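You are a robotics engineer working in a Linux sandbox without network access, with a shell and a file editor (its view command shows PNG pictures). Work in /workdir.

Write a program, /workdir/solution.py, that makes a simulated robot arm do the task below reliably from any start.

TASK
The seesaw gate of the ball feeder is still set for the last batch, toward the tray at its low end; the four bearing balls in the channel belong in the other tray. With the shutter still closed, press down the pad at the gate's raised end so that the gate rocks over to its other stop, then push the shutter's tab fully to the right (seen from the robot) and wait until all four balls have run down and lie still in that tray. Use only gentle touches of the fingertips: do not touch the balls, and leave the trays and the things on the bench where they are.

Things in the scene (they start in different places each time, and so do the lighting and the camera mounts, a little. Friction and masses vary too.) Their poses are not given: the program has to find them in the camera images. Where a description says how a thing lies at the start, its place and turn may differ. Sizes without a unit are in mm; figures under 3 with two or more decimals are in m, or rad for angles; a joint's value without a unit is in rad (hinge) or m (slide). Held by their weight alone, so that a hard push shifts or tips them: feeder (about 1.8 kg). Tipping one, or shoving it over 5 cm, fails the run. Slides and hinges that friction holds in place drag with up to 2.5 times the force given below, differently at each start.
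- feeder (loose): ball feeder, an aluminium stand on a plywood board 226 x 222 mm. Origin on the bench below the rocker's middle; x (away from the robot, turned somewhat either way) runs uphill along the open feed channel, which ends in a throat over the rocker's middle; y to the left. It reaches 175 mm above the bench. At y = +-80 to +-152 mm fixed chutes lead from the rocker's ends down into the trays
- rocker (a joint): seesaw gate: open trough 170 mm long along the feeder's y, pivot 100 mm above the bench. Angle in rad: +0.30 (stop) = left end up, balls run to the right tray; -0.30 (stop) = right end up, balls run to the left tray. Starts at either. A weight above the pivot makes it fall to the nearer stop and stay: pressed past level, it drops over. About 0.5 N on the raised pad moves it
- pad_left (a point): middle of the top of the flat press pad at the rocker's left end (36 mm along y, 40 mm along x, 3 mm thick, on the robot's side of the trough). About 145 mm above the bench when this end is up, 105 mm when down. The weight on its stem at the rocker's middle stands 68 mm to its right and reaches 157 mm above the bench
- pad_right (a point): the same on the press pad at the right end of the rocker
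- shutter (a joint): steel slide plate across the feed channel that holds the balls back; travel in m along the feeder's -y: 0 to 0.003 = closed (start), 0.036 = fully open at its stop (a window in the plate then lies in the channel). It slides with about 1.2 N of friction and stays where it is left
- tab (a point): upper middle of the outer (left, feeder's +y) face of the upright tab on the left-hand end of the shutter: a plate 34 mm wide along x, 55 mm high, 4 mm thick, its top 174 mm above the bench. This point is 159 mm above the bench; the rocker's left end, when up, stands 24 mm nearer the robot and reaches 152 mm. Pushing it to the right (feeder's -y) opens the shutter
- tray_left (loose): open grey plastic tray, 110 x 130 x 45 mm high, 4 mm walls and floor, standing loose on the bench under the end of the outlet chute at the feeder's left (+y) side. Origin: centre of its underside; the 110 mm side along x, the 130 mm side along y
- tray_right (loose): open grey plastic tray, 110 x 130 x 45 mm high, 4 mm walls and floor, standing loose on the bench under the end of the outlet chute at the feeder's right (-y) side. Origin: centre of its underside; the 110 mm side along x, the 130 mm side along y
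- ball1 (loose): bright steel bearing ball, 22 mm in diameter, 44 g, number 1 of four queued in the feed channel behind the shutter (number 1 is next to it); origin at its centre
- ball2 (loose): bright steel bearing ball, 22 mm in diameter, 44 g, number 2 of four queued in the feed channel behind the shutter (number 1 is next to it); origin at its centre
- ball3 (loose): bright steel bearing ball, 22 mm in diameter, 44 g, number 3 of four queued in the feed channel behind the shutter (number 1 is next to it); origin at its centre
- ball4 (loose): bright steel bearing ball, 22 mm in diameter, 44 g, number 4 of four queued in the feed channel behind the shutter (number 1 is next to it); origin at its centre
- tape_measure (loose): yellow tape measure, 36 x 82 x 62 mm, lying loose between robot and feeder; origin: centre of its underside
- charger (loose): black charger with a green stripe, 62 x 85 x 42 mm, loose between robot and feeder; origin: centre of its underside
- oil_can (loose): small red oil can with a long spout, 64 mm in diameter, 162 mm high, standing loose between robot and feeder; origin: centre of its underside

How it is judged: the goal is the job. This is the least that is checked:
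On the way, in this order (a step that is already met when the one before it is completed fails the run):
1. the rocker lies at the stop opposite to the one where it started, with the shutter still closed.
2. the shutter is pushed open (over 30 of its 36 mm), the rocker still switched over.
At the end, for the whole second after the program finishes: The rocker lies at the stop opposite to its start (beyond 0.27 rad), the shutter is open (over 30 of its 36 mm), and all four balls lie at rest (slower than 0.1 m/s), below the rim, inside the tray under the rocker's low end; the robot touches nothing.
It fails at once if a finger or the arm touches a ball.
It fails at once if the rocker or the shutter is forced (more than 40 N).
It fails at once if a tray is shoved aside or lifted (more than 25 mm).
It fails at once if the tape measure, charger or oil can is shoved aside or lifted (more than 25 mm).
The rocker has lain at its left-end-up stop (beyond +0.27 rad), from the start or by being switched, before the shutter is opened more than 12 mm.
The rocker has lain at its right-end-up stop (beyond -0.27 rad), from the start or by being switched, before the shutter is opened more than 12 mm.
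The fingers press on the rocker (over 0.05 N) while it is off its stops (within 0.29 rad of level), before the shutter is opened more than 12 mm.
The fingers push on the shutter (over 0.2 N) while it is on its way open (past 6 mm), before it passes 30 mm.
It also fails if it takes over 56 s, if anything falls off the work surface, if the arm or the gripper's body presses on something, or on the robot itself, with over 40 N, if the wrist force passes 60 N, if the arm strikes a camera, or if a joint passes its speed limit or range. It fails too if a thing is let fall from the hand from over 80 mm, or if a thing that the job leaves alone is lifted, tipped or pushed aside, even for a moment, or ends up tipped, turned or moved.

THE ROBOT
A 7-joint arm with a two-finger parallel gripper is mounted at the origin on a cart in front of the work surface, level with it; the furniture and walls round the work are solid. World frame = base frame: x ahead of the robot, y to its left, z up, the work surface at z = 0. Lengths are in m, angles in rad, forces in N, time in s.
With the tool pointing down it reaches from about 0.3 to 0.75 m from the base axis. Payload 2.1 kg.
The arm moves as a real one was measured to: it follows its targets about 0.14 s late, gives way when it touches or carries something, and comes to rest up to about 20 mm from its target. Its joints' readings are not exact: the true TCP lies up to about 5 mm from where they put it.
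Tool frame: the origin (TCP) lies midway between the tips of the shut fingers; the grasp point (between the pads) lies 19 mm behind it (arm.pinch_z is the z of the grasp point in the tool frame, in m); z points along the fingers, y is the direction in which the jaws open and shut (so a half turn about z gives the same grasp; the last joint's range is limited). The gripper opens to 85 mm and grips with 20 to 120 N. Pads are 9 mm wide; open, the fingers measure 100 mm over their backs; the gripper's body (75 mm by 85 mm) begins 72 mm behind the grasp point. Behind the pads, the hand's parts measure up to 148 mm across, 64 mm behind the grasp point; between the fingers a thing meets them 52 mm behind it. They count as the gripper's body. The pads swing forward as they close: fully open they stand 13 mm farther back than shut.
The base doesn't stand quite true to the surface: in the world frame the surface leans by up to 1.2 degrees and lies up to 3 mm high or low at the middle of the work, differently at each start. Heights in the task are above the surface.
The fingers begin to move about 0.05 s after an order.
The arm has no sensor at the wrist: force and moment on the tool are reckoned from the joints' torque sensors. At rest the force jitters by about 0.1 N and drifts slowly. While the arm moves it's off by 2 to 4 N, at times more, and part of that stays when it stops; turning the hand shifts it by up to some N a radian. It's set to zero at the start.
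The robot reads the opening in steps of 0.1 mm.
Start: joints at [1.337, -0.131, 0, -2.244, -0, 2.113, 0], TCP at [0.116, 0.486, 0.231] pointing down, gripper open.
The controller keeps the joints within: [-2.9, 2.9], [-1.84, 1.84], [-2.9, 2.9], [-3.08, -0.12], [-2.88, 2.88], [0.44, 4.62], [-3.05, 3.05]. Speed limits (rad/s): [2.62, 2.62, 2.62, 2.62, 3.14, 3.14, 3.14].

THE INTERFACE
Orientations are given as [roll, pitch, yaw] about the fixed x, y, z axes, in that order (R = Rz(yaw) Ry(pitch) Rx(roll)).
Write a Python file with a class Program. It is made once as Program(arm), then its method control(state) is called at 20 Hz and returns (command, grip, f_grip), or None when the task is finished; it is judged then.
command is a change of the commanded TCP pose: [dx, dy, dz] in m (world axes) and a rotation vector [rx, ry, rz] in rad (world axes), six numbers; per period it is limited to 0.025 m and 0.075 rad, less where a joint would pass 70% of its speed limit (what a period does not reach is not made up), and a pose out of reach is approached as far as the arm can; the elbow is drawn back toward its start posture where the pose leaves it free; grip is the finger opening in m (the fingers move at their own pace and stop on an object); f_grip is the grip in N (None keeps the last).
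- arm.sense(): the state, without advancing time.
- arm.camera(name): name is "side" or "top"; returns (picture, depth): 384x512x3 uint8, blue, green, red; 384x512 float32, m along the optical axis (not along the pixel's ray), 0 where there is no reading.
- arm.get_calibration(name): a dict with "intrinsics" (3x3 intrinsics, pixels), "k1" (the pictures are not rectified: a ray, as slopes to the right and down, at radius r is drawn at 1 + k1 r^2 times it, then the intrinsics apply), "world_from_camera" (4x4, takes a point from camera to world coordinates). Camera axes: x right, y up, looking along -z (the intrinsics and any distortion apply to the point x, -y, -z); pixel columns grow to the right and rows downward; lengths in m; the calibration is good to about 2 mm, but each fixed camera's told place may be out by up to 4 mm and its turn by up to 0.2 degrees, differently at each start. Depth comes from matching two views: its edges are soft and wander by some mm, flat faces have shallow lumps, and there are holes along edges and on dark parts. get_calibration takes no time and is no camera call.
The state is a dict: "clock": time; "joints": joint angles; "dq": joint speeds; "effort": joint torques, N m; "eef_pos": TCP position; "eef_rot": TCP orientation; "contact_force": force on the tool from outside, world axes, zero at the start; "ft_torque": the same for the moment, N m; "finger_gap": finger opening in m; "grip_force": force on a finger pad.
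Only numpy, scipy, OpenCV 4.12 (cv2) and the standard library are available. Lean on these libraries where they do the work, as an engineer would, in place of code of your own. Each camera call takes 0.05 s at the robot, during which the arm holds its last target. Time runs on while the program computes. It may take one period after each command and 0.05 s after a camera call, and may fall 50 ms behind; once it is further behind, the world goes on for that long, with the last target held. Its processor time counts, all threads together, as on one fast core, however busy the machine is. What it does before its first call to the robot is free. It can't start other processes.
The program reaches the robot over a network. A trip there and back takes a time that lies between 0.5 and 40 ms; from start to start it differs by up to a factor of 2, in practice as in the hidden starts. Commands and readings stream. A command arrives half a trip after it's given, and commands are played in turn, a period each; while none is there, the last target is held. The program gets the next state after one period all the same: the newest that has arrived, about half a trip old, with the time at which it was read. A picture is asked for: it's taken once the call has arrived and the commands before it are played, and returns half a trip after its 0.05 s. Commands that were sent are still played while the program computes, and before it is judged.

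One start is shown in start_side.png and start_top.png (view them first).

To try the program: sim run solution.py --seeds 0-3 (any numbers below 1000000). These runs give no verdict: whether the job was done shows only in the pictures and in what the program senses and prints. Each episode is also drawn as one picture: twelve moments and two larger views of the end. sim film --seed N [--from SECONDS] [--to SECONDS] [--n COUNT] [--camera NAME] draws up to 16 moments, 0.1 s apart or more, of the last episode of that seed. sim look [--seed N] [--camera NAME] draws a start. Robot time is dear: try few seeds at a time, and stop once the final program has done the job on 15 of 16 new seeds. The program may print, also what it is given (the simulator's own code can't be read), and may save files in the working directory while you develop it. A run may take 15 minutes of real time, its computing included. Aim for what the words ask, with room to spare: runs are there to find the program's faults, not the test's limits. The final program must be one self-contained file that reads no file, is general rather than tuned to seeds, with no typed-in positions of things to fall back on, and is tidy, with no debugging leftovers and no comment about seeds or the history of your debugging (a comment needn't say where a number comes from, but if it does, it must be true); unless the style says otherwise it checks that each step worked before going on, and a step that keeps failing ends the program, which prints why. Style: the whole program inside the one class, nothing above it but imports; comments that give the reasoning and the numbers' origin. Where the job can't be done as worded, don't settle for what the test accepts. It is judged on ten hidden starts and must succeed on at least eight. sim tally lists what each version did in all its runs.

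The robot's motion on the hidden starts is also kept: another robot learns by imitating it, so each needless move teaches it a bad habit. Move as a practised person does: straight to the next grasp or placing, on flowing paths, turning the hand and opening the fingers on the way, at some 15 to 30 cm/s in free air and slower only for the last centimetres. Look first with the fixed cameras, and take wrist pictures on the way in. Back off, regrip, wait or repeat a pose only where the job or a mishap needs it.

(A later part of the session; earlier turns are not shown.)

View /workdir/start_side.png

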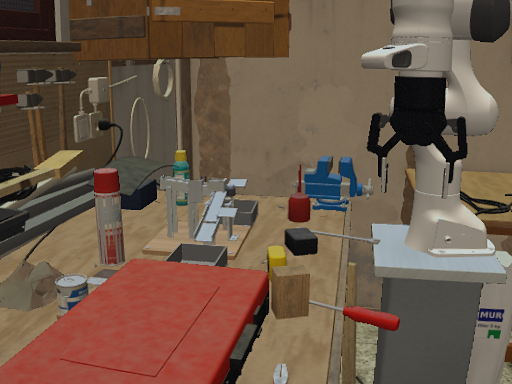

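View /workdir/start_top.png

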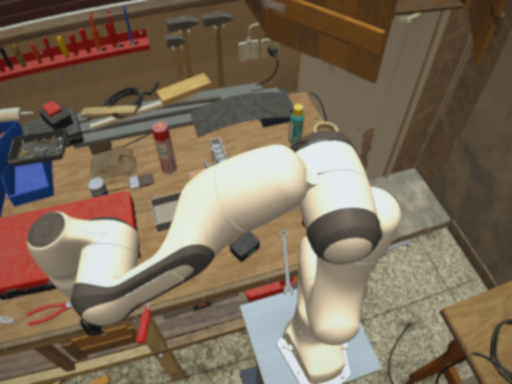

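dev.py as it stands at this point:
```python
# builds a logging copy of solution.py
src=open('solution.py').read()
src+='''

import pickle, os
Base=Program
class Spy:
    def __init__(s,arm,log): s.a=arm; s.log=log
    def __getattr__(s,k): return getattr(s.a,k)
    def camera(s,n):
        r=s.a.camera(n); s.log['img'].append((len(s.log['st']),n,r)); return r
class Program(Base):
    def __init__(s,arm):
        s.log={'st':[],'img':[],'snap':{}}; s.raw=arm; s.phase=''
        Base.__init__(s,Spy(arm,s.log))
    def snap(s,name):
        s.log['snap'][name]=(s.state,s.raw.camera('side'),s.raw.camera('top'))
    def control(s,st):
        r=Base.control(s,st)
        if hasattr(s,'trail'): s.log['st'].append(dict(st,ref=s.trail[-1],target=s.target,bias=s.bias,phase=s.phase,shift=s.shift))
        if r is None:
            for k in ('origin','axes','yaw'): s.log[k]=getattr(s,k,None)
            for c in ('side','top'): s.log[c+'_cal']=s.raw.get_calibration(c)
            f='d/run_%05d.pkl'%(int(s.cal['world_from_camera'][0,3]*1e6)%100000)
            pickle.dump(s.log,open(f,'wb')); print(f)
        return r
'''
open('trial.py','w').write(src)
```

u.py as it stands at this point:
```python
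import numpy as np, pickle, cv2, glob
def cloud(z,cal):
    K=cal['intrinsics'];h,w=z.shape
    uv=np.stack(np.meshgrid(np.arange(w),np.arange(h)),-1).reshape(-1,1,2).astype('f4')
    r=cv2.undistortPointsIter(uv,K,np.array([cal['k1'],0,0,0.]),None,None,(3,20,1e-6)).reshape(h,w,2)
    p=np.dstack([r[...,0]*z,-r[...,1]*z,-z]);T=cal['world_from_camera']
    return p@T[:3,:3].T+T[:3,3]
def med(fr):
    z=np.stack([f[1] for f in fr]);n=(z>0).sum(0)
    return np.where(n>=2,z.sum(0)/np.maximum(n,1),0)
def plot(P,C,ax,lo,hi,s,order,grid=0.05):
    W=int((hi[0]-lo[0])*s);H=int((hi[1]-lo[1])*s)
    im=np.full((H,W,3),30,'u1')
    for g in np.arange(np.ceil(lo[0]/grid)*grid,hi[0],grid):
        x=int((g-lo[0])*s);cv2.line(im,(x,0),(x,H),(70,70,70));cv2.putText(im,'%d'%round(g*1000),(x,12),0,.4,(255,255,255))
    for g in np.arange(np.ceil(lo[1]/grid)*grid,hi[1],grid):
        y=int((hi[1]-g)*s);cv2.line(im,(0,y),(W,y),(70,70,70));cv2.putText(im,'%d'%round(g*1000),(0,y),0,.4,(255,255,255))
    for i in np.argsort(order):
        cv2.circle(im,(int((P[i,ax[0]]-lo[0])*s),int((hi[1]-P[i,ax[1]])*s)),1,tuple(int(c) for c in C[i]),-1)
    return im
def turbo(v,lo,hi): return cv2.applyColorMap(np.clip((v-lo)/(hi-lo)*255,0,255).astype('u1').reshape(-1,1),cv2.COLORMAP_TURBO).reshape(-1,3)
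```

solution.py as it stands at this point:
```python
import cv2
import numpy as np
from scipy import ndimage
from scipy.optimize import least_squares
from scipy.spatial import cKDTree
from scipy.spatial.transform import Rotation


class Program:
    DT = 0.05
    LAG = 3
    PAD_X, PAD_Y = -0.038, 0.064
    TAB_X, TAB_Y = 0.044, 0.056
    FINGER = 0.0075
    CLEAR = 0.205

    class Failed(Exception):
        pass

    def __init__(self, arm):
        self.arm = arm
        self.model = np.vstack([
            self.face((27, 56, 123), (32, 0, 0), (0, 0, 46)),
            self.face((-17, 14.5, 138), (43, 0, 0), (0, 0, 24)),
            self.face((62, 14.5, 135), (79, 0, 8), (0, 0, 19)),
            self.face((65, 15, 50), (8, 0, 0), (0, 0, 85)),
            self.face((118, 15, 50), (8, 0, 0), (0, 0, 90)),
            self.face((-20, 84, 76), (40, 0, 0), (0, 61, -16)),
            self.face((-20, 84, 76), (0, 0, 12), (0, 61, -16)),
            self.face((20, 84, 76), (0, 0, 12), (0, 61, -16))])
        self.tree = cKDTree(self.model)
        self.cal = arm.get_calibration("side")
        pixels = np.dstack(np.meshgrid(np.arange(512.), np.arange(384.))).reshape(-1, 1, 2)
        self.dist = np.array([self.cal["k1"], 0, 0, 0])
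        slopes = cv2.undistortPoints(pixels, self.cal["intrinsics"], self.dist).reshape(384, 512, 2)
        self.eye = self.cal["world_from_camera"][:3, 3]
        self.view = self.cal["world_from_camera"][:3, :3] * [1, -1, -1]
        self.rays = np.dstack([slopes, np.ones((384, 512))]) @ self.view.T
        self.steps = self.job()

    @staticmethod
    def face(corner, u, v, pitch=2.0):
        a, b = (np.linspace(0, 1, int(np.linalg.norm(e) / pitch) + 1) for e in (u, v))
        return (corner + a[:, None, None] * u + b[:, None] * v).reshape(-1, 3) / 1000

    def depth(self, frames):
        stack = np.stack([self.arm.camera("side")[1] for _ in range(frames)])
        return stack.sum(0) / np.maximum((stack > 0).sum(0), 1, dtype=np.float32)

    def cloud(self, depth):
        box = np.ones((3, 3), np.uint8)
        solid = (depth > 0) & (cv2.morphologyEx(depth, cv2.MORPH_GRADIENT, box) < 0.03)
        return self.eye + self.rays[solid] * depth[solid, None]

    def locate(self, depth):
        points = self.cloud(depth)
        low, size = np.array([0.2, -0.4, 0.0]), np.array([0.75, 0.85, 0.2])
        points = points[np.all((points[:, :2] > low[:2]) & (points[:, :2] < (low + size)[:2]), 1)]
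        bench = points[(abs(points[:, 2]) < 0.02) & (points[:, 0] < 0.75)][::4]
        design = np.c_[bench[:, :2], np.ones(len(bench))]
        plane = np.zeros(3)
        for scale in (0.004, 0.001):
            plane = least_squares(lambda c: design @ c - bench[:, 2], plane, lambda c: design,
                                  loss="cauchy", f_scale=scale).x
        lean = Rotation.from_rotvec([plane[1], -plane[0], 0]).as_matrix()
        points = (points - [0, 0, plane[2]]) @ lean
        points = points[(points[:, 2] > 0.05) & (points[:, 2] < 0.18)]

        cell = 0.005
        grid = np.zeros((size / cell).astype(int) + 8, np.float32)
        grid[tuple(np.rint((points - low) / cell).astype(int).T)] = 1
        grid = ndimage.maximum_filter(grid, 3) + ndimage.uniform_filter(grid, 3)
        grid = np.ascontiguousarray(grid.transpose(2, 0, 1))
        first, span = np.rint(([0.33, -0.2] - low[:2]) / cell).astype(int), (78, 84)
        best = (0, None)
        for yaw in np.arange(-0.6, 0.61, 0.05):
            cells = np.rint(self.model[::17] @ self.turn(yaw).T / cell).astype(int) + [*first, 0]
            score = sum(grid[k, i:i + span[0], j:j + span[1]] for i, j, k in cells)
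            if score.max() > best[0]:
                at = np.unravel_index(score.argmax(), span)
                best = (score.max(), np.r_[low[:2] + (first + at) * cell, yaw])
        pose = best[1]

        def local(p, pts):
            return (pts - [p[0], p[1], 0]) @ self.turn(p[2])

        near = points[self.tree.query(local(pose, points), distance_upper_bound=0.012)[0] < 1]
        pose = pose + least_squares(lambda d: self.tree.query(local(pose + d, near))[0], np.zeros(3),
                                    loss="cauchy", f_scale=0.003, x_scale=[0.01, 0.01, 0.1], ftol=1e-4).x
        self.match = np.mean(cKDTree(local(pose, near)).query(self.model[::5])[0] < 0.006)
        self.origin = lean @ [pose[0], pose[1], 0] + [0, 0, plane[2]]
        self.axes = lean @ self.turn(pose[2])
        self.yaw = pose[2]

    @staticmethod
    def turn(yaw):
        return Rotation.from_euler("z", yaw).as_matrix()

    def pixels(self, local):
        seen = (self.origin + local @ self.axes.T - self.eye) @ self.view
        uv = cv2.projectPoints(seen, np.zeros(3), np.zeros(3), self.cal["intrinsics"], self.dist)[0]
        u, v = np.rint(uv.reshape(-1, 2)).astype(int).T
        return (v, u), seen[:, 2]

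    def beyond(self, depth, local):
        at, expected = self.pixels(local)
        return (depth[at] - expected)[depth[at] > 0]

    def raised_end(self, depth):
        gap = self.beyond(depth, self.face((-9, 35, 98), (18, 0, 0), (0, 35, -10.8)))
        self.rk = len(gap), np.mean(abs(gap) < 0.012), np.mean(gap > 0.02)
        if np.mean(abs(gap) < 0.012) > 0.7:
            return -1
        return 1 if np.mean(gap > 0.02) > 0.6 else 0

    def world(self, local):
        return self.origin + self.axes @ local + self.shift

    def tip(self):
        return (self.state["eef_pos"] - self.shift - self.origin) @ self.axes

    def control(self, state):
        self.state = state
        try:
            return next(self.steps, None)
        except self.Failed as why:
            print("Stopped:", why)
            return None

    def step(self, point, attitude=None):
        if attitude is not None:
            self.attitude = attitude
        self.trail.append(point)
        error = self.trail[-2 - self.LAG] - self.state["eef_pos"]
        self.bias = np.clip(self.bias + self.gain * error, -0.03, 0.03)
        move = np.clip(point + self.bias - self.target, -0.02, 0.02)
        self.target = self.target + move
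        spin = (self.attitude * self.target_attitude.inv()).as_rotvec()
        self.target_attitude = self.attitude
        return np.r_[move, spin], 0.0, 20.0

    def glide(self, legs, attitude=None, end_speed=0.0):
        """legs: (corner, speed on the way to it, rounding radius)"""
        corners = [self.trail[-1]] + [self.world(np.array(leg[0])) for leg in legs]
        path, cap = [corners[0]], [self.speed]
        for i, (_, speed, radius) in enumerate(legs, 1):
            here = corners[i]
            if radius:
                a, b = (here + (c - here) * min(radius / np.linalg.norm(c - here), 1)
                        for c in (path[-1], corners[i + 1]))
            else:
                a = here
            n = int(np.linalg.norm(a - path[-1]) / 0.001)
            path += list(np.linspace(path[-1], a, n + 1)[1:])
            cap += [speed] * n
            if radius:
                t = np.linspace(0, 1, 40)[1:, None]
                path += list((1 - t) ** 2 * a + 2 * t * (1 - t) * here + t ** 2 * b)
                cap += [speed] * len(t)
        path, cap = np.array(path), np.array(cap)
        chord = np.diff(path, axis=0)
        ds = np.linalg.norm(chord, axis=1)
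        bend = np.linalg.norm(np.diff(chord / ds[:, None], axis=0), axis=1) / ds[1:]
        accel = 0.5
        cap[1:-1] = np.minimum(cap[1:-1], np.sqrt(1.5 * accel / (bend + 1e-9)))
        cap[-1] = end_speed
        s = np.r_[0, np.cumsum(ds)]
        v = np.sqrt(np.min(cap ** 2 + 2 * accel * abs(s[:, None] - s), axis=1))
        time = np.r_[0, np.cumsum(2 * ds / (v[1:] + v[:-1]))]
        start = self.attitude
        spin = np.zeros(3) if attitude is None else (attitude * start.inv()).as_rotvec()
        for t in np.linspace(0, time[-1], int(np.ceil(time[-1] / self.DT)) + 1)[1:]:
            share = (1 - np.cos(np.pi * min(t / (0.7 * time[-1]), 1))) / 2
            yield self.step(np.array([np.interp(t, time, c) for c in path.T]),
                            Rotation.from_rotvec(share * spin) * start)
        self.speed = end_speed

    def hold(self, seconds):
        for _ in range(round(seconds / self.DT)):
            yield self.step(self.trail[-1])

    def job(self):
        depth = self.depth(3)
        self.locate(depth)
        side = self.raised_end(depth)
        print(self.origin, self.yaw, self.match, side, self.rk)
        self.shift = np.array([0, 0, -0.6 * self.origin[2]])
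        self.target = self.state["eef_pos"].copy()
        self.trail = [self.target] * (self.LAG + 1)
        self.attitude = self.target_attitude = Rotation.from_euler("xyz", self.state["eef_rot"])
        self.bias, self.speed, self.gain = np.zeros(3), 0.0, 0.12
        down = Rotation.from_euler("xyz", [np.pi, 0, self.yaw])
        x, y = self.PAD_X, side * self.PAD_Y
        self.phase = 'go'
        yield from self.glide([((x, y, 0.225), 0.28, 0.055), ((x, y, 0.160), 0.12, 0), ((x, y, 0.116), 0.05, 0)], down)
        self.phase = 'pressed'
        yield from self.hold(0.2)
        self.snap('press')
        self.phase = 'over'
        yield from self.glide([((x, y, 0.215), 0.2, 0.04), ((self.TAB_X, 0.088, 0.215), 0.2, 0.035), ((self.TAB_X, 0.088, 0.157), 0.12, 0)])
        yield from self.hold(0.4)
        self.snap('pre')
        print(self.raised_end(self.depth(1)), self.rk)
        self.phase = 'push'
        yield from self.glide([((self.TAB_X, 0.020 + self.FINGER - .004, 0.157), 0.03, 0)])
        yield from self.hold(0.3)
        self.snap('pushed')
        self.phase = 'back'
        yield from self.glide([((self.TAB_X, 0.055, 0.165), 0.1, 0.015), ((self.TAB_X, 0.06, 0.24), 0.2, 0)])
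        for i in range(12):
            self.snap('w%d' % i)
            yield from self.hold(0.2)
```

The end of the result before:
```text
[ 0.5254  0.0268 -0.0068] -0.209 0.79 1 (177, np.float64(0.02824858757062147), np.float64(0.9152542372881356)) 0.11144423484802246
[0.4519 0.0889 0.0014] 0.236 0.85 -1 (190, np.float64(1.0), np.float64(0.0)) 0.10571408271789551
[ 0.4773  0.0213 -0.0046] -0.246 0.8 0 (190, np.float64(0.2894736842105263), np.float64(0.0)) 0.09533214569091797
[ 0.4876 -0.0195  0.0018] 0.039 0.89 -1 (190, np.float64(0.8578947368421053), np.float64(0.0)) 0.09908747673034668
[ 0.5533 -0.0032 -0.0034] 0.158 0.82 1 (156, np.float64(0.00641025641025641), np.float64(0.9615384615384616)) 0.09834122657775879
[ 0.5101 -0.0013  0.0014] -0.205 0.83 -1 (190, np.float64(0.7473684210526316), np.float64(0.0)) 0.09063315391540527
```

```bash
cd /workdir; sed -i 's/np.mean(abs(gap) < 0.012)/np.mean((gap > -0.06) \& (gap < 0.012))/g' solution.py; python3 dev.py; sim run trial.py --seeds 0-2
```

```text
seed 0: ran (16.77 s, 0.12 s of it while the program computed)
  peaks (forces smoothed over 0.04 s; joint_speed as a share of its limit): {'wrist_N': 8.87, 'joint_speed': 0.25}
  printed:
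    [ 0.47730451  0.0213128  -0.00455085] -0.24560204012034467 0.7969924812030075 -1 (190, np.float64(1.0), np.float64(0.0))
    1 (121, np.float64(0.0743801652892562), np.float64(0.8677685950413223))
    d/run_10162.pkl
seed 1: ran (16.57 s, 0.18 s of it while the program computed)
  peaks (forces smoothed over 0.04 s; joint_speed as a share of its limit): {'wrist_N': 5.04, 'joint_speed': 0.23}
  printed:
    [0.45189922 0.0889009  0.00144745] 0.2356334109410941 0.849624060150376 -1 (190, np.float64(1.0), np.float64(0.0))
    1 (146, np.float64(0.03424657534246575), np.float64(0.958904109589041))
    d/run_35076.pkl
seed 2: ran (16.28 s)
  peaks (forces smoothed over 0.04 s; joint_speed as a share of its limit): {'wrist_N': 4.94, 'joint_speed': 0.24}
  printed:
    [ 0.52537211  0.02677435 -0.00684017] -0.2083912366294373 0.7894736842105263 1 (177, np.float64(0.02824858757062147), np.float64(0.9152542372881356))
    -1 (190, np.float64(1.0), np.float64(0.0))
    d/run_30461.pkl
seed 0 drawn, picture: /workdir/pics/film_9_0.png
seed 1 drawn, picture: /workdir/pics/film_9_1.png
seed 2 drawn, picture: /workdir/pics/film_9_2.png
3 run
```

View /workdir/pics/film_9_0.png

```bash
cd /workdir; cat > lg.py <<'E'
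from u import *
import sys
from scipy.spatial.transform import Rotation as R
d=pickle.load(open(sys.argv[1],'rb'));o,A=d['origin'],d['axes']
step=int(sys.argv[2])
np.set_printoptions(precision=1,suppress=True,linewidth=200,formatter={'float':'{:6.1f}'.format})
for i,s in enumerate(d['st'][:int(sys.argv[3])]):
    if i%step and s['phase'] not in('push','pressed'): continue
    L=lambda p:(p-o-s['shift'])@A*1000
    e=(R.from_euler('xyz',s['eef_rot'])*R.from_euler('xyz',[np.pi,0,d['yaw']]).inv()).as_rotvec()*57.3
    print('%.2f'%s['clock'],s['phase'][:4],'ref',L(s['ref']),'tcp',L(s['eef_pos']),'b',s['bias']@A*1000,'F',s['contact_force']@A,'r',e)
E
python3 lg.py d/run_10162.pkl 2 200
cat > sn.py <<'E'
from u import *
import sys
rows=[]
for f in sys.argv[1:]:
    d=pickle.load(open(f,'rb'))
    rows.append(np.hstack([cv2.resize(d['snap'][k][1][0][130:290,140:300],None,fx=3,fy=3,interpolation=cv2.INTER_CUBIC) for k in ('press','pre','w11')]+[cv2.resize(d['snap']['w11'][2][0][100:260,130:310],None,fx=3,fy=3,interpolation=cv2.INTER_CUBIC)]))
cv2.imwrite('a.png',np.vstack(rows))
E
python3 sn.py d/run*
```

View /workdir/a.png

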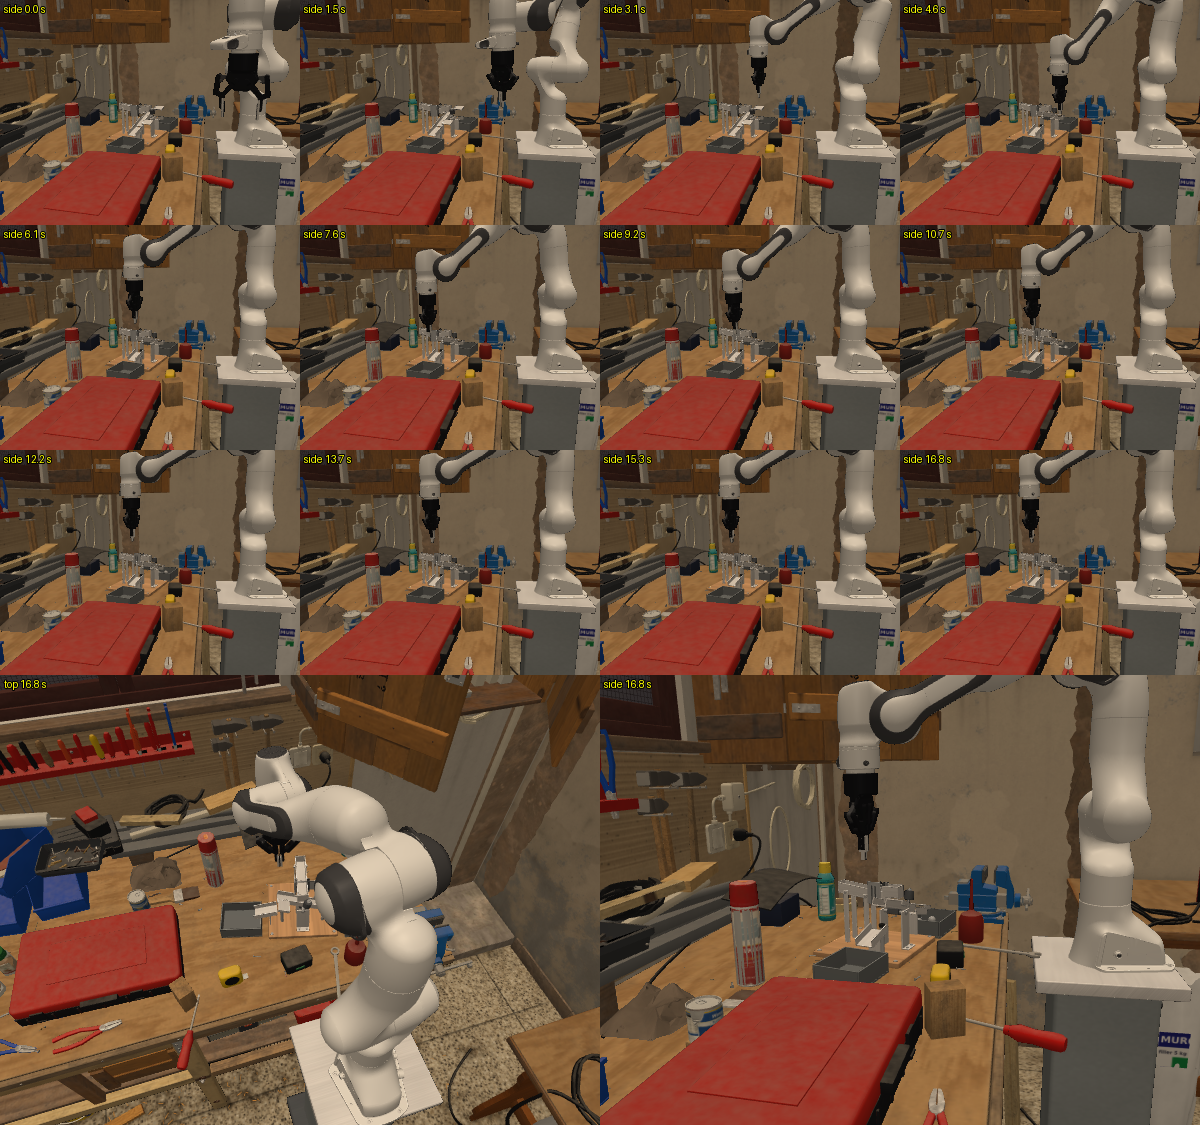

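```text
0.00 go ref [-465.1  364.5  225.1] tcp [-465.7  365.1  225.1] b [   0.0    0.0    0.0] F [   0.0    0.0    0.0] r [  -0.0    0.0   90.7]
0.46 go ref [-461.8  361.2  225.1] tcp [-465.7  365.1  225.1] b [  -0.0    0.0    0.0] F [  -0.1   -0.3   -0.1] r [  -0.0    0.0   90.7]
0.56 go ref [-454.8  354.1  225.1] tcp [-465.6  364.9  224.9] b [   0.0   -0.0    0.0] F [  -0.5   -0.2    0.0] r [  -0.0    0.1   90.7]
0.66 go ref [-444.3  343.6  225.1] tcp [-463.7  363.8  223.7] b [   0.4   -0.5    0.3] F [  -1.3    0.7    1.0] r [  -0.1    0.2   90.5]
0.76 go ref [-430.3  329.6  225.1] tcp [-457.9  360.5  221.1] b [   1.1   -1.8    1.1] F [  -2.8    1.2   -1.3] r [  -0.3    0.6   89.7]
0.86 go ref [-412.9  312.1  225.1] tcp [-447.5  353.5  218.8] b [   1.9   -4.0    2.4] F [  -1.2    0.6   -0.6] r [  -0.4    1.0   88.1]
0.96 go ref [-393.2  292.4  225.1] tcp [-432.9  342.2  218.0] b [   2.6   -6.8    4.1] F [  -1.9    2.7   -2.0] r [  -0.3    1.3   85.7]
1.06 go ref [-373.6  272.7  225.1] tcp [-414.6  326.5  219.2] b [   3.1  -10.2    5.6] F [  -1.8    2.0   -0.8] r [  -0.1    1.4   82.8]
1.16 go ref [-353.9  252.9  225.1] tcp [-393.0  306.1  221.8] b [   3.1  -13.6    6.6] F [  -1.3    1.2    0.3] r [   0.1    1.5   79.4]
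1.26 go ref [-334.2  233.2  225.1] tcp [-370.7  282.4  225.0] b [   2.6  -16.2    6.8] F [   0.3    1.7    0.4] r [   0.2    1.5   75.5]
1.36 go ref [-314.6  213.5  225.1] tcp [-349.7  257.5  227.9] b [   1.7  -17.6    6.3] F [  -0.7    2.0   -0.7] r [   0.2    1.4   71.2]
1.46 go ref [-294.9  193.7  225.0] tcp [-330.3  233.2  229.5] b [   0.7  -17.8    5.3] F [   1.6    0.5   -0.6] r [   0.4    1.3   66.7]
1.56 go ref [-275.2  174.0  225.0] tcp [-312.0  210.1  229.7] b [  -0.0  -17.2    4.2] F [  -0.4    1.0   -0.7] r [   0.5    1.2   61.9]
1.66 go ref [-255.6  154.3  225.0] tcp [-294.0  188.7  228.9] b [  -0.3  -16.1    3.2] F [  -0.1    2.1   -2.1] r [   0.5    1.1   56.8]
1.76 go ref [-235.9  134.6  225.0] tcp [-275.8  168.5  227.4] b [  -0.3  -14.8    2.5] F [   0.8    1.2   -2.0] r [   0.6    0.9   51.7]
1.86 go ref [-216.2  114.8  225.0] tcp [-256.9  149.3  226.0] b [  -0.0  -13.5    2.2] F [   1.4    0.6   -0.5] r [   0.6    0.8   46.4]
1.96 go ref [-196.6   95.1  225.0] tcp [-237.5  130.3  224.9] b [   0.4  -12.5    2.2] F [   1.4    0.6   -0.9] r [   0.6    0.8   41.2]
2.06 go ref [-176.9   75.4  225.0] tcp [-217.8  111.2  224.3] b [   0.7  -11.6    2.3] F [   1.3   -1.2   -1.6] r [   0.6    0.8   35.9]
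2.16 go ref [-157.2   55.6  225.0] tcp [-199.1   91.2  223.8] b [   1.3  -10.7    2.6] F [   3.2    0.2   -1.4] r [   0.6    0.8   30.9]
2.26 go ref [-137.6   35.9  225.0] tcp [-182.1   70.3  223.3] b [   2.3   -9.5    3.0] F [   1.7   -1.0   -1.0] r [   0.7    0.9   26.1]
2.36 go ref [-117.9   16.2  225.0] tcp [-165.7   50.0  224.3] b [   4.2   -8.2    3.2] F [   1.8   -1.6   -2.2] r [   1.0    0.7   21.5]
2.46 go ref [ -98.3   -3.5  225.0] tcp [-148.3   31.1  226.7] b [   6.6   -6.9    3.0] F [   2.5   -1.5   -1.2] r [   1.3    0.2   17.3]
2.56 go ref [ -78.9  -23.0  225.0] tcp [-129.3   13.1  229.0] b [   9.3   -6.1    2.2] F [   3.1   -1.8   -0.7] r [   1.7   -0.2   13.4]
2.66 go ref [ -62.5  -39.4  222.7] tcp [-108.9   -4.3  230.3] b [  12.0   -5.8    1.0] F [   1.5   -2.5   -0.5] r [   1.8   -0.5    9.6]
2.76 go ref [ -50.6  -51.4  214.8] tcp [ -87.6  -21.8  230.1] b [  14.2   -5.9   -0.3] F [   3.8   -2.2   -0.5] r [   1.7   -0.7    6.1]
2.86 go ref [ -42.7  -59.2  201.7] tcp [ -67.1  -38.9  226.9] b [  15.6   -6.1   -1.3] F [   2.2   -3.0    0.5] r [   1.3   -0.8    3.5]
2.96 go ref [ -38.8  -63.2  184.3] tcp [ -49.6  -53.8  219.2] b [  15.7   -5.8   -2.4] F [   3.5   -3.8    1.6] r [   0.6   -0.7    1.8]
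3.06 go ref [ -38.0  -64.0  170.2] tcp [ -37.0  -64.5  205.9] b [  14.5   -4.6   -3.4] F [   6.6   -2.9    0.6] r [  -0.1   -0.6    0.7]
3.16 go ref [ -38.0  -64.0  161.0] tcp [ -29.7  -69.5  189.1] b [  12.6   -3.2   -4.5] F [   4.3   -4.6    0.5] r [  -0.4   -0.3    0.1]
3.26 go ref [ -38.0  -64.0  155.8] tcp [ -26.1  -70.9  172.5] b [   9.9   -1.5   -5.3] F [   4.4   -3.6    0.8] r [  -0.7    0.1   -0.1]
3.36 go ref [ -38.0  -64.0  150.8] tcp [ -25.9  -70.2  158.7] b [   6.9    0.0   -5.0] F [   3.4   -6.0    0.2] r [  -0.9    0.5   -0.2]
3.46 go ref [ -38.0  -64.0  145.8] tcp [ -27.4  -68.5  149.8] b [   4.3    1.2   -3.8] F [   3.3   -3.9    2.3] r [  -1.1    0.8   -0.1]
3.56 go ref [ -38.0  -64.0  140.8] tcp [ -29.6  -66.7  145.2] b [   2.1    2.0   -2.4] F [   4.2   -4.4    0.3] r [  -1.1    0.8    0.0]
3.66 go ref [ -38.0  -64.0  135.9] tcp [ -31.9  -65.4  142.4] b [   0.5    2.4   -1.4] F [   5.3   -5.3   -0.2] r [  -1.1    0.7    0.1]
3.76 go ref [ -38.0  -64.0  130.9] tcp [ -33.9  -64.5  139.6] b [  -0.6    2.6   -1.0] F [   4.9   -4.2    0.1] r [  -1.0    0.6    0.1]
3.86 go ref [ -38.0  -64.0  125.9] tcp [ -36.0  -63.9  136.6] b [  -1.2    2.6   -1.1] F [   4.8   -5.7    1.4] r [  -1.0    0.6    0.0]
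3.96 go ref [ -38.0  -64.0  120.9] tcp [ -38.0  -63.5  133.3] b [  -1.3    2.5   -1.6] F [   3.7   -4.4    1.5] r [  -0.9    0.4   -0.1]
4.06 go ref [ -38.0  -64.0  116.8] tcp [ -39.6  -63.2  129.3] b [  -1.0    2.3   -2.3] F [   3.6   -2.6    1.3] r [  -0.8    0.4   -0.1]
4.16 pres ref [ -38.0  -64.0  116.0] tcp [ -40.6  -63.0  124.4] b [  -0.4    2.1   -3.2] F [   4.3   -2.9    1.3] r [  -0.7    0.3   -0.1]
4.21 pres ref [ -38.0  -64.0  116.0] tcp [ -41.0  -63.0  121.7] b [  -0.1    1.9   -3.6] F [   4.5   -2.9    0.4] r [  -0.7    0.3   -0.1]
4.26 pres ref [ -38.0  -64.0  116.0] tcp [ -41.1  -63.1  119.3] b [   0.3    1.8   -3.9] F [   6.0   -4.4    0.6] r [  -0.7    0.4   -0.1]
4.31 pres ref [ -38.0  -64.0  116.0] tcp [ -41.0  -63.3  117.2] b [   0.7    1.8   -4.0] F [   4.8   -4.1   -1.0] r [  -0.8    0.4   -0.1]
4.36 over ref [ -38.0  -64.0  116.8] tcp [ -40.9  -63.5  115.5] b [   1.0    1.7   -3.9] F [   3.3   -4.6   -1.1] r [  -0.8    0.5   -0.1]
4.62 over ref [ -38.0  -64.0  121.6] tcp [ -40.6  -63.5  115.1] b [   1.6    1.6   -3.7] F [  -0.7   -5.0    5.5] r [  -0.7    0.4   -0.1]
4.72 over ref [ -38.0  -64.0  131.5] tcp [ -40.5  -63.5  115.2] b [   2.2    1.5   -3.4] F [  -0.6   -4.6    4.5] r [  -0.7    0.4   -0.1]
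4.83 over ref [ -38.0  -64.0  146.3] tcp [ -40.5  -63.5  115.5] b [   2.8    1.3   -2.3] F [   1.4   -4.2    0.2] r [  -0.8    0.5   -0.1]
4.92 over ref [ -38.0  -64.0  165.5] tcp [ -37.9  -63.7  118.6] b [   3.0    1.2    0.4] F [   2.9   -3.0   -3.3] r [  -0.9    0.3   -0.1]
5.03 over ref [ -37.6  -63.3  185.3] tcp [ -35.0  -64.1  127.7] b [   2.4    1.3    4.5] F [   3.1   -4.5   -2.8] r [  -1.0    0.6   -0.2]
5.12 over ref [ -34.9  -58.2  200.8] tcp [ -32.2  -64.0  145.0] b [   1.2    1.3    9.4] F [   4.4   -4.6   -3.8] r [  -1.0    0.8   -0.3]
5.22 over ref [ -29.7  -48.5  210.4] tcp [ -29.9  -62.7  168.9] b [  -0.6    1.1   13.7] F [   4.9   -4.0   -1.7] r [  -0.9    0.8   -0.2]
5.33 over ref [ -21.4  -33.3  214.8] tcp [ -28.0  -59.2  194.2] b [  -2.3    1.3   16.0] F [   2.6   -4.4   -3.7] r [  -0.9    0.4    0.1]
5.42 over ref [ -12.0  -15.8  215.0] tcp [ -26.0  -51.3  215.0] b [  -3.4    1.8   15.5] F [   3.8   -6.9   -0.7] r [  -0.7   -0.2    0.6]
5.53 over ref [  -2.5    1.7  215.0] tcp [ -22.5  -38.9  227.8] b [  -3.5    3.0   12.9] F [   4.4   -6.6    0.1] r [  -0.6   -0.8    0.9]
5.62 over ref [   6.9   19.2  215.0] tcp [ -18.5  -23.6  233.3] b [  -2.2    4.8    8.7] F [   3.4   -5.7   -1.5] r [  -0.5   -1.4    1.0]
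5.72 over ref [  16.4   36.7  215.0] tcp [ -13.9   -6.8  233.1] b [   0.2    6.8    4.3] F [   4.9   -5.8    1.5] r [  -0.6   -1.3    1.0]
5.83 over ref [  25.8   54.3  215.0] tcp [  -7.2   11.1  229.5] b [   3.5    8.8    0.6] F [   2.7   -5.5   -0.4] r [  -0.6   -1.0    1.1]
5.92 over ref [  34.4   70.3  213.0] tcp [   2.9   29.8  224.4] b [   6.8   10.5   -2.0] F [   3.2   -5.6   -0.9] r [  -0.7   -0.7    1.1]
6.03 over ref [  40.2   80.9  205.5] tcp [  15.4   48.8  219.0] b [   9.5   11.9   -3.3] F [   1.7   -4.4   -0.3] r [  -0.8   -0.5    1.1]
6.12 over ref [  43.3   86.8  192.5] tcp [  28.3   66.6  212.9] b [  11.2   12.9   -3.5] F [   3.8   -5.2   -0.4] r [  -0.9   -0.3    1.1]
6.22 over ref [  44.0   88.0  178.4] tcp [  39.4   80.9  204.0] b [  11.7   13.2   -3.2] F [   3.5   -5.9    0.1] r [  -0.9   -0.2    1.2]
6.33 over ref [  44.0   88.0  166.9] tcp [  47.3   89.9  191.1] b [  11.0   12.6   -2.8] F [   3.5   -2.8    1.3] r [  -0.9   -0.0    1.2]
6.42 over ref [  44.0   88.0  159.5] tcp [  51.5   93.3  176.0] b [   9.4   11.4   -2.3] F [   2.4   -3.6    1.3] r [  -1.0    0.2    1.3]
6.53 over ref [  44.0   88.0  157.0] tcp [  53.5   94.1  163.1] b [   7.2   10.0   -1.5] F [   4.5   -4.8   -0.4] r [  -1.0    0.4    1.3]
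6.62 over ref [  44.0   88.0  157.0] tcp [  54.3   94.3  154.8] b [   4.8    8.5   -0.4] F [   3.5   -3.7    0.6] r [  -1.1    0.6    1.3]
6.72 over ref [  44.0   88.0  157.0] tcp [  53.5   93.9  151.4] b [   2.5    7.0    0.9] F [   3.9   -2.4    0.2] r [  -1.1    0.7    1.3]
6.83 over ref [  44.0   88.0  157.0] tcp [  52.9   93.7  150.8] b [   0.3    5.7    2.4] F [   3.4   -2.9    0.0] r [  -1.1    0.8    1.3]
6.92 over ref [  44.0   88.0  157.0] tcp [  52.6   93.5  150.9] b [  -1.8    4.3    3.9] F [   3.5   -2.4    0.1] r [  -1.1    0.8    1.3]
6.97 push ref [  44.0   87.3  157.0] tcp [  52.2   93.4  151.2] b [  -2.8    3.7    4.5] F [   3.3   -2.7   -0.0] r [  -1.1    0.8    1.3]
7.28 push ref [  44.0   86.1  157.0] tcp [  48.9   91.9  154.5] b [  -3.4    3.2    4.8] F [   5.5   -2.4   -2.0] r [  -1.0    0.6    1.3]
7.33 push ref [  44.0   84.6  157.0] tcp [  48.6   91.8  154.8] b [  -3.9    2.8    5.1] F [   5.5   -3.4   -2.2] r [  -1.0    0.6    1.3]
7.38 push ref [  44.0   83.1  157.0] tcp [  48.3   91.7  155.0] b [  -4.4    2.3    5.3] F [   5.5   -3.2   -1.8] r [  -1.0    0.6    1.3]
7.42 push ref [  44.0   81.6  157.0] tcp [  47.8   91.2  155.1] b [  -4.9    1.8    5.6] F [   5.6   -3.3   -2.4] r [  -1.0    0.6    1.3]
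7.47 push ref [  44.0   80.1  157.0] tcp [  47.2   90.5  155.1] b [  -5.3    1.3    5.8] F [   6.7   -3.2   -2.2] r [  -1.0    0.7    1.2]
7.53 push ref [  44.0   78.7  157.0] tcp [  46.6   89.4  155.2] b [  -5.6    0.7    6.0] F [   6.5   -1.9   -1.0] r [  -1.0    0.7    1.1]
7.58 push ref [  44.0   77.2  157.0] tcp [  46.1   87.9  155.3] b [  -5.8    0.2    6.2] F [   5.6   -1.4   -1.4] r [  -1.0    0.7    1.0]
7.62 push ref [  44.0   75.7  157.0] tcp [  45.5   86.1  155.4] b [  -6.0   -0.4    6.4] F [   5.6   -1.1   -1.9] r [  -1.1    0.7    0.9]
7.67 push ref [  44.0   74.2  157.0] tcp [  45.1   84.1  155.6] b [  -6.1   -0.8    6.6] F [   4.6   -1.2   -1.3] r [  -1.1    0.8    0.7]
7.72 push ref [  44.0   72.7  157.0] tcp [  44.7   81.9  156.0] b [  -6.2   -1.2    6.7] F [   4.8   -1.4   -2.4] r [  -1.1    0.8    0.5]
7.78 push ref [  44.0   71.3  157.0] tcp [  44.3   79.8  156.3] b [  -6.2   -1.5    6.8] F [   4.9   -0.6   -1.4] r [  -1.1    0.8    0.3]
7.83 push ref [  44.0   69.8  157.0] tcp [  43.9   77.7  156.6] b [  -6.2   -1.8    6.8] F [   4.4   -2.6   -0.9] r [  -1.1    0.8    0.1]
7.88 push ref [  44.0   68.3  157.0] tcp [  43.6   75.6  156.9] b [  -6.2   -2.0    6.9] F [   5.1   -2.1   -0.0] r [  -1.1    0.8   -0.0]
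7.92 push ref [  44.0   66.8  157.0] tcp [  43.3   73.7  157.2] b [  -6.1   -2.1    6.8] F [   5.3   -2.4   -2.0] r [  -1.1    0.8   -0.1]
7.97 push ref [  44.0   65.4  157.0] tcp [  43.1   71.9  157.4] b [  -6.0   -2.1    6.8] F [   4.3   -3.2   -0.8] r [  -1.1    0.9   -0.2]
8.03 push ref [  44.0   63.9  157.0] tcp [  42.9   70.0  157.6] b [  -5.9   -2.2    6.7] F [   4.2   -2.1   -0.5] r [  -1.1    0.9   -0.2]
8.07 push ref [  44.0   62.4  157.0] tcp [  42.8   68.3  157.7] b [  -5.7   -2.2    6.6] F [   4.9   -1.4   -0.8] r [  -1.1    0.9   -0.3]
8.12 push ref [  44.0   60.9  157.0] tcp [  42.7   66.6  157.7] b [  -5.6   -2.1    6.5] F [   4.3   -1.5   -0.4] r [  -1.1    0.9   -0.3]
8.18 push ref [  44.0   59.4  157.0] tcp [  42.7   65.1  157.8] b [  -5.4   -2.1    6.4] F [   4.1   -2.2   -0.6] r [  -1.1    0.9   -0.3]
8.22 push ref [  44.0   58.0  157.0] tcp [  42.8   63.5  157.6] b [  -5.3   -2.1    6.4] F [   3.2   -2.6    0.3] r [  -1.1    0.9   -0.3]
8.28 push ref [  44.0   56.5  157.0] tcp [  42.9   62.4  157.6] b [  -5.1   -2.1    6.3] F [   2.5   -1.0    0.7] r [  -1.1    0.9   -0.3]
8.32 push ref [  44.0   55.0  157.0] tcp [  42.8   61.9  157.6] b [  -5.0   -2.2    6.2] F [   2.8   -1.4    1.2] r [  -1.0    0.9   -0.2]
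8.38 push ref [  44.0   53.5  157.0] tcp [  42.9   61.6  157.7] b [  -4.9   -2.5    6.1] F [   2.9   -1.3    0.7] r [  -1.0    0.8   -0.2]
8.43 push ref [  44.0   52.1  157.0] tcp [  42.9   61.3  157.7] b [  -4.7   -2.9    6.1] F [   2.6   -0.9    0.7] r [  -1.0    0.8   -0.2]
8.47 push ref [  44.0   50.6  157.0] tcp [  42.9   60.8  157.7] b [  -4.6   -3.4    6.0] F [   3.4   -0.6    0.7] r [  -1.0    0.8   -0.1]
8.53 push ref [  44.0   49.1  157.0] tcp [  42.9   59.9  157.6] b [  -4.5   -4.0    5.9] F [   3.2   -0.5    0.5] r [  -1.0    0.8   -0.1]
8.57 push ref [  44.0   47.6  157.0] tcp [  42.9   58.6  157.6] b [  -4.3   -4.6    5.8] F [   2.8    0.1    0.3] r [  -1.0    0.8   -0.1]
8.62 push ref [  44.0   46.1  157.0] tcp [  42.9   56.9  157.6] b [  -4.2   -5.1    5.8] F [   2.6   -0.8   -0.5] r [  -1.0    0.8   -0.1]
8.68 push ref [  44.0   44.7  157.0] tcp [  42.9   55.0  157.6] b [  -4.1   -5.7    5.7] F [   2.8   -0.2    0.3] r [  -1.0    0.8   -0.1]
8.72 push ref [  44.0   43.2  157.0] tcp [  42.9   52.9  157.6] b [  -3.9   -6.1    5.6] F [   2.8   -0.0    0.5] r [  -1.0    0.9   -0.1]
8.78 push ref [  44.0   41.7  157.0] tcp [  42.9   50.7  157.6] b [  -3.8   -6.5    5.5] F [   3.4    0.2   -0.1] r [  -1.0    0.9   -0.1]
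8.82 push ref [  44.0   40.2  157.0] tcp [  42.9   48.4  157.6] b [  -3.7   -6.8    5.5] F [   2.4    0.7   -0.3] r [  -1.0    0.9   -0.1]
8.88 push ref [  44.0   38.8  157.0] tcp [  42.9   46.3  157.6] b [  -3.5   -7.0    5.4] F [   2.4    0.7    0.0] r [  -1.0    0.9   -0.1]
8.93 push ref [  44.0   37.3  157.0] tcp [  42.9   44.1  157.5] b [  -3.4   -7.1    5.3] F [   2.8   -0.0    0.8] r [  -1.0    1.0   -0.1]
8.97 push ref [  44.0   35.8  157.0] tcp [  42.9   42.1  157.5] b [  -3.3   -7.1    5.3] F [   2.8   -1.7    0.8] r [  -1.0    1.0   -0.1]
9.03 push ref [  44.0   34.3  157.0] tcp [  42.9   40.2  157.6] b [  -3.1   -7.1    5.2] F [   1.3   -2.0    0.1] r [  -1.0    1.0   -0.1]
9.07 push ref [  44.0   32.8  157.0] tcp [  42.9   38.4  157.6] b [  -3.0   -7.1    5.1] F [   1.6   -2.0    0.3] r [  -1.0    1.0   -0.1]
9.12 push ref [  44.0   31.4  157.0] tcp [  42.9   36.7  157.5] b [  -2.9   -7.0    5.1] F [   1.8   -0.9    0.5] r [  -1.0    1.0   -0.1]
9.18 push ref [  44.0   29.9  157.0] tcp [  42.9   35.2  157.5] b [  -2.8   -6.9    5.0] F [   2.2    0.1    1.2] r [  -1.0    1.0   -0.1]
9.22 push ref [  44.0   28.4  157.0] tcp [  42.9   33.7  157.5] b [  -2.6   -6.8    5.0] F [   1.5   -0.9    1.7] r [  -1.0    1.0   -0.1]
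9.28 push ref [  44.0   26.9  157.0] tcp [  42.9   32.2  157.5] b [  -2.5   -6.8    4.9] F [   1.7   -0.1    2.5] r [  -1.0    1.1   -0.1]
9.32 push ref [  44.0   25.4  157.0] tcp [  42.9   30.9  157.5] b [  -2.4   -6.7    4.8] F [   2.3    0.3    1.6] r [  -1.0    1.1   -0.1]
9.38 push ref [  44.0   24.2  157.0] tcp [  42.9   29.5  157.5] b [  -2.2   -6.7    4.8] F [   3.0    0.6    0.7] r [  -1.0    1.1   -0.1]
9.43 push ref [  44.0   23.5  157.0] tcp [  42.9   29.2  157.6] b [  -2.1   -6.8    4.7] F [   2.0    1.4   -0.3] r [  -0.8    1.0   -0.1]
9.47 push ref [  44.0   23.5  157.0] tcp [  42.9   29.2  157.6] b [  -2.0   -7.0    4.6] F [   2.5    1.9   -0.3] r [  -0.7    1.0   -0.1]
9.53 push ref [  44.0   23.5  157.0] tcp [  42.9   29.2  157.5] b [  -1.8   -7.5    4.6] F [   2.5    2.2   -0.1] r [  -0.7    1.0   -0.1]
9.57 push ref [  44.0   23.5  157.0] tcp [  42.9   29.2  157.6] b [  -1.7   -8.1    4.5] F [   2.1    2.3   -0.1] r [  -0.6    0.9   -0.1]
9.62 push ref [  44.0   23.5  157.0] tcp [  42.9   29.2  157.5] b [  -1.6   -8.8    4.4] F [   2.2    2.4    0.0] r [  -0.6    0.9   -0.0]
9.68 push ref [  44.0   23.5  157.0] tcp [  42.9   29.2  157.5] b [  -1.5   -9.4    4.4] F [   1.9    2.0    0.3] r [  -0.6    0.9   -0.0]
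9.72 push ref [  44.0   23.5  157.0] tcp [  43.0   29.1  157.5] b [  -1.3  -10.1    4.3] F [   2.2    2.1    0.2] r [  -0.5    0.9   -0.0]
9.78 back ref [  44.0   24.3  157.2] tcp [  43.0   29.1  157.5] b [  -1.2  -10.8    4.2] F [   2.0    2.4    0.3] r [  -0.5    0.9   -0.0]
10.04 back ref [  44.0   28.8  158.4] tcp [  44.2   26.9  158.1] b [  -1.2  -11.7    4.0] F [   0.5    2.0    1.5] r [  -0.4    0.8   -0.1]
10.14 back ref [  44.0   37.7  160.6] tcp [  44.4   26.7  158.3] b [  -1.3  -12.3    3.7] F [   2.0    1.3    1.8] r [  -0.4    0.7   -0.1]
10.24 back ref [  44.0   47.0  163.9] tcp [  44.4   26.8  158.4] b [  -1.4  -12.2    3.6] F [   3.1   -1.0    0.9] r [  -0.4    0.7   -0.1]
10.34 back ref [  44.0   53.7  171.0] tcp [  44.3   27.5  158.5] b [  -1.5  -10.3    4.0] F [   3.5   -4.3   -0.1] r [  -0.4    0.7    0.0]
10.44 back ref [  44.0   56.0  180.6] tcp [  44.2   30.6  159.2] b [  -1.5   -6.6    4.9] F [   3.4   -4.7   -1.7] r [  -0.4    0.6    0.3]
10.54 back ref [  44.0   56.9  193.1] tcp [  45.5   37.3  163.1] b [  -1.8   -2.6    6.6] F [   3.2   -5.8   -1.9] r [  -0.3    0.2    0.7]
10.64 back ref [  44.0   58.0  210.2] tcp [  46.2   44.4  171.1] b [  -2.3    0.6    8.9] F [   5.3   -6.0   -2.4] r [  -0.3    0.1    0.8]
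10.74 back ref [  44.0   59.0  224.8] tcp [  46.4   50.6  184.1] b [  -2.9    2.4   11.1] F [   3.5   -3.4   -3.3] r [  -0.3    0.1    0.9]
10.84 back ref [  44.0   59.6  234.5] tcp [  46.6   55.3  201.9] b [  -3.5    3.2   13.1] F [   3.7   -3.2   -1.5] r [  -0.3    0.1    0.9]
```

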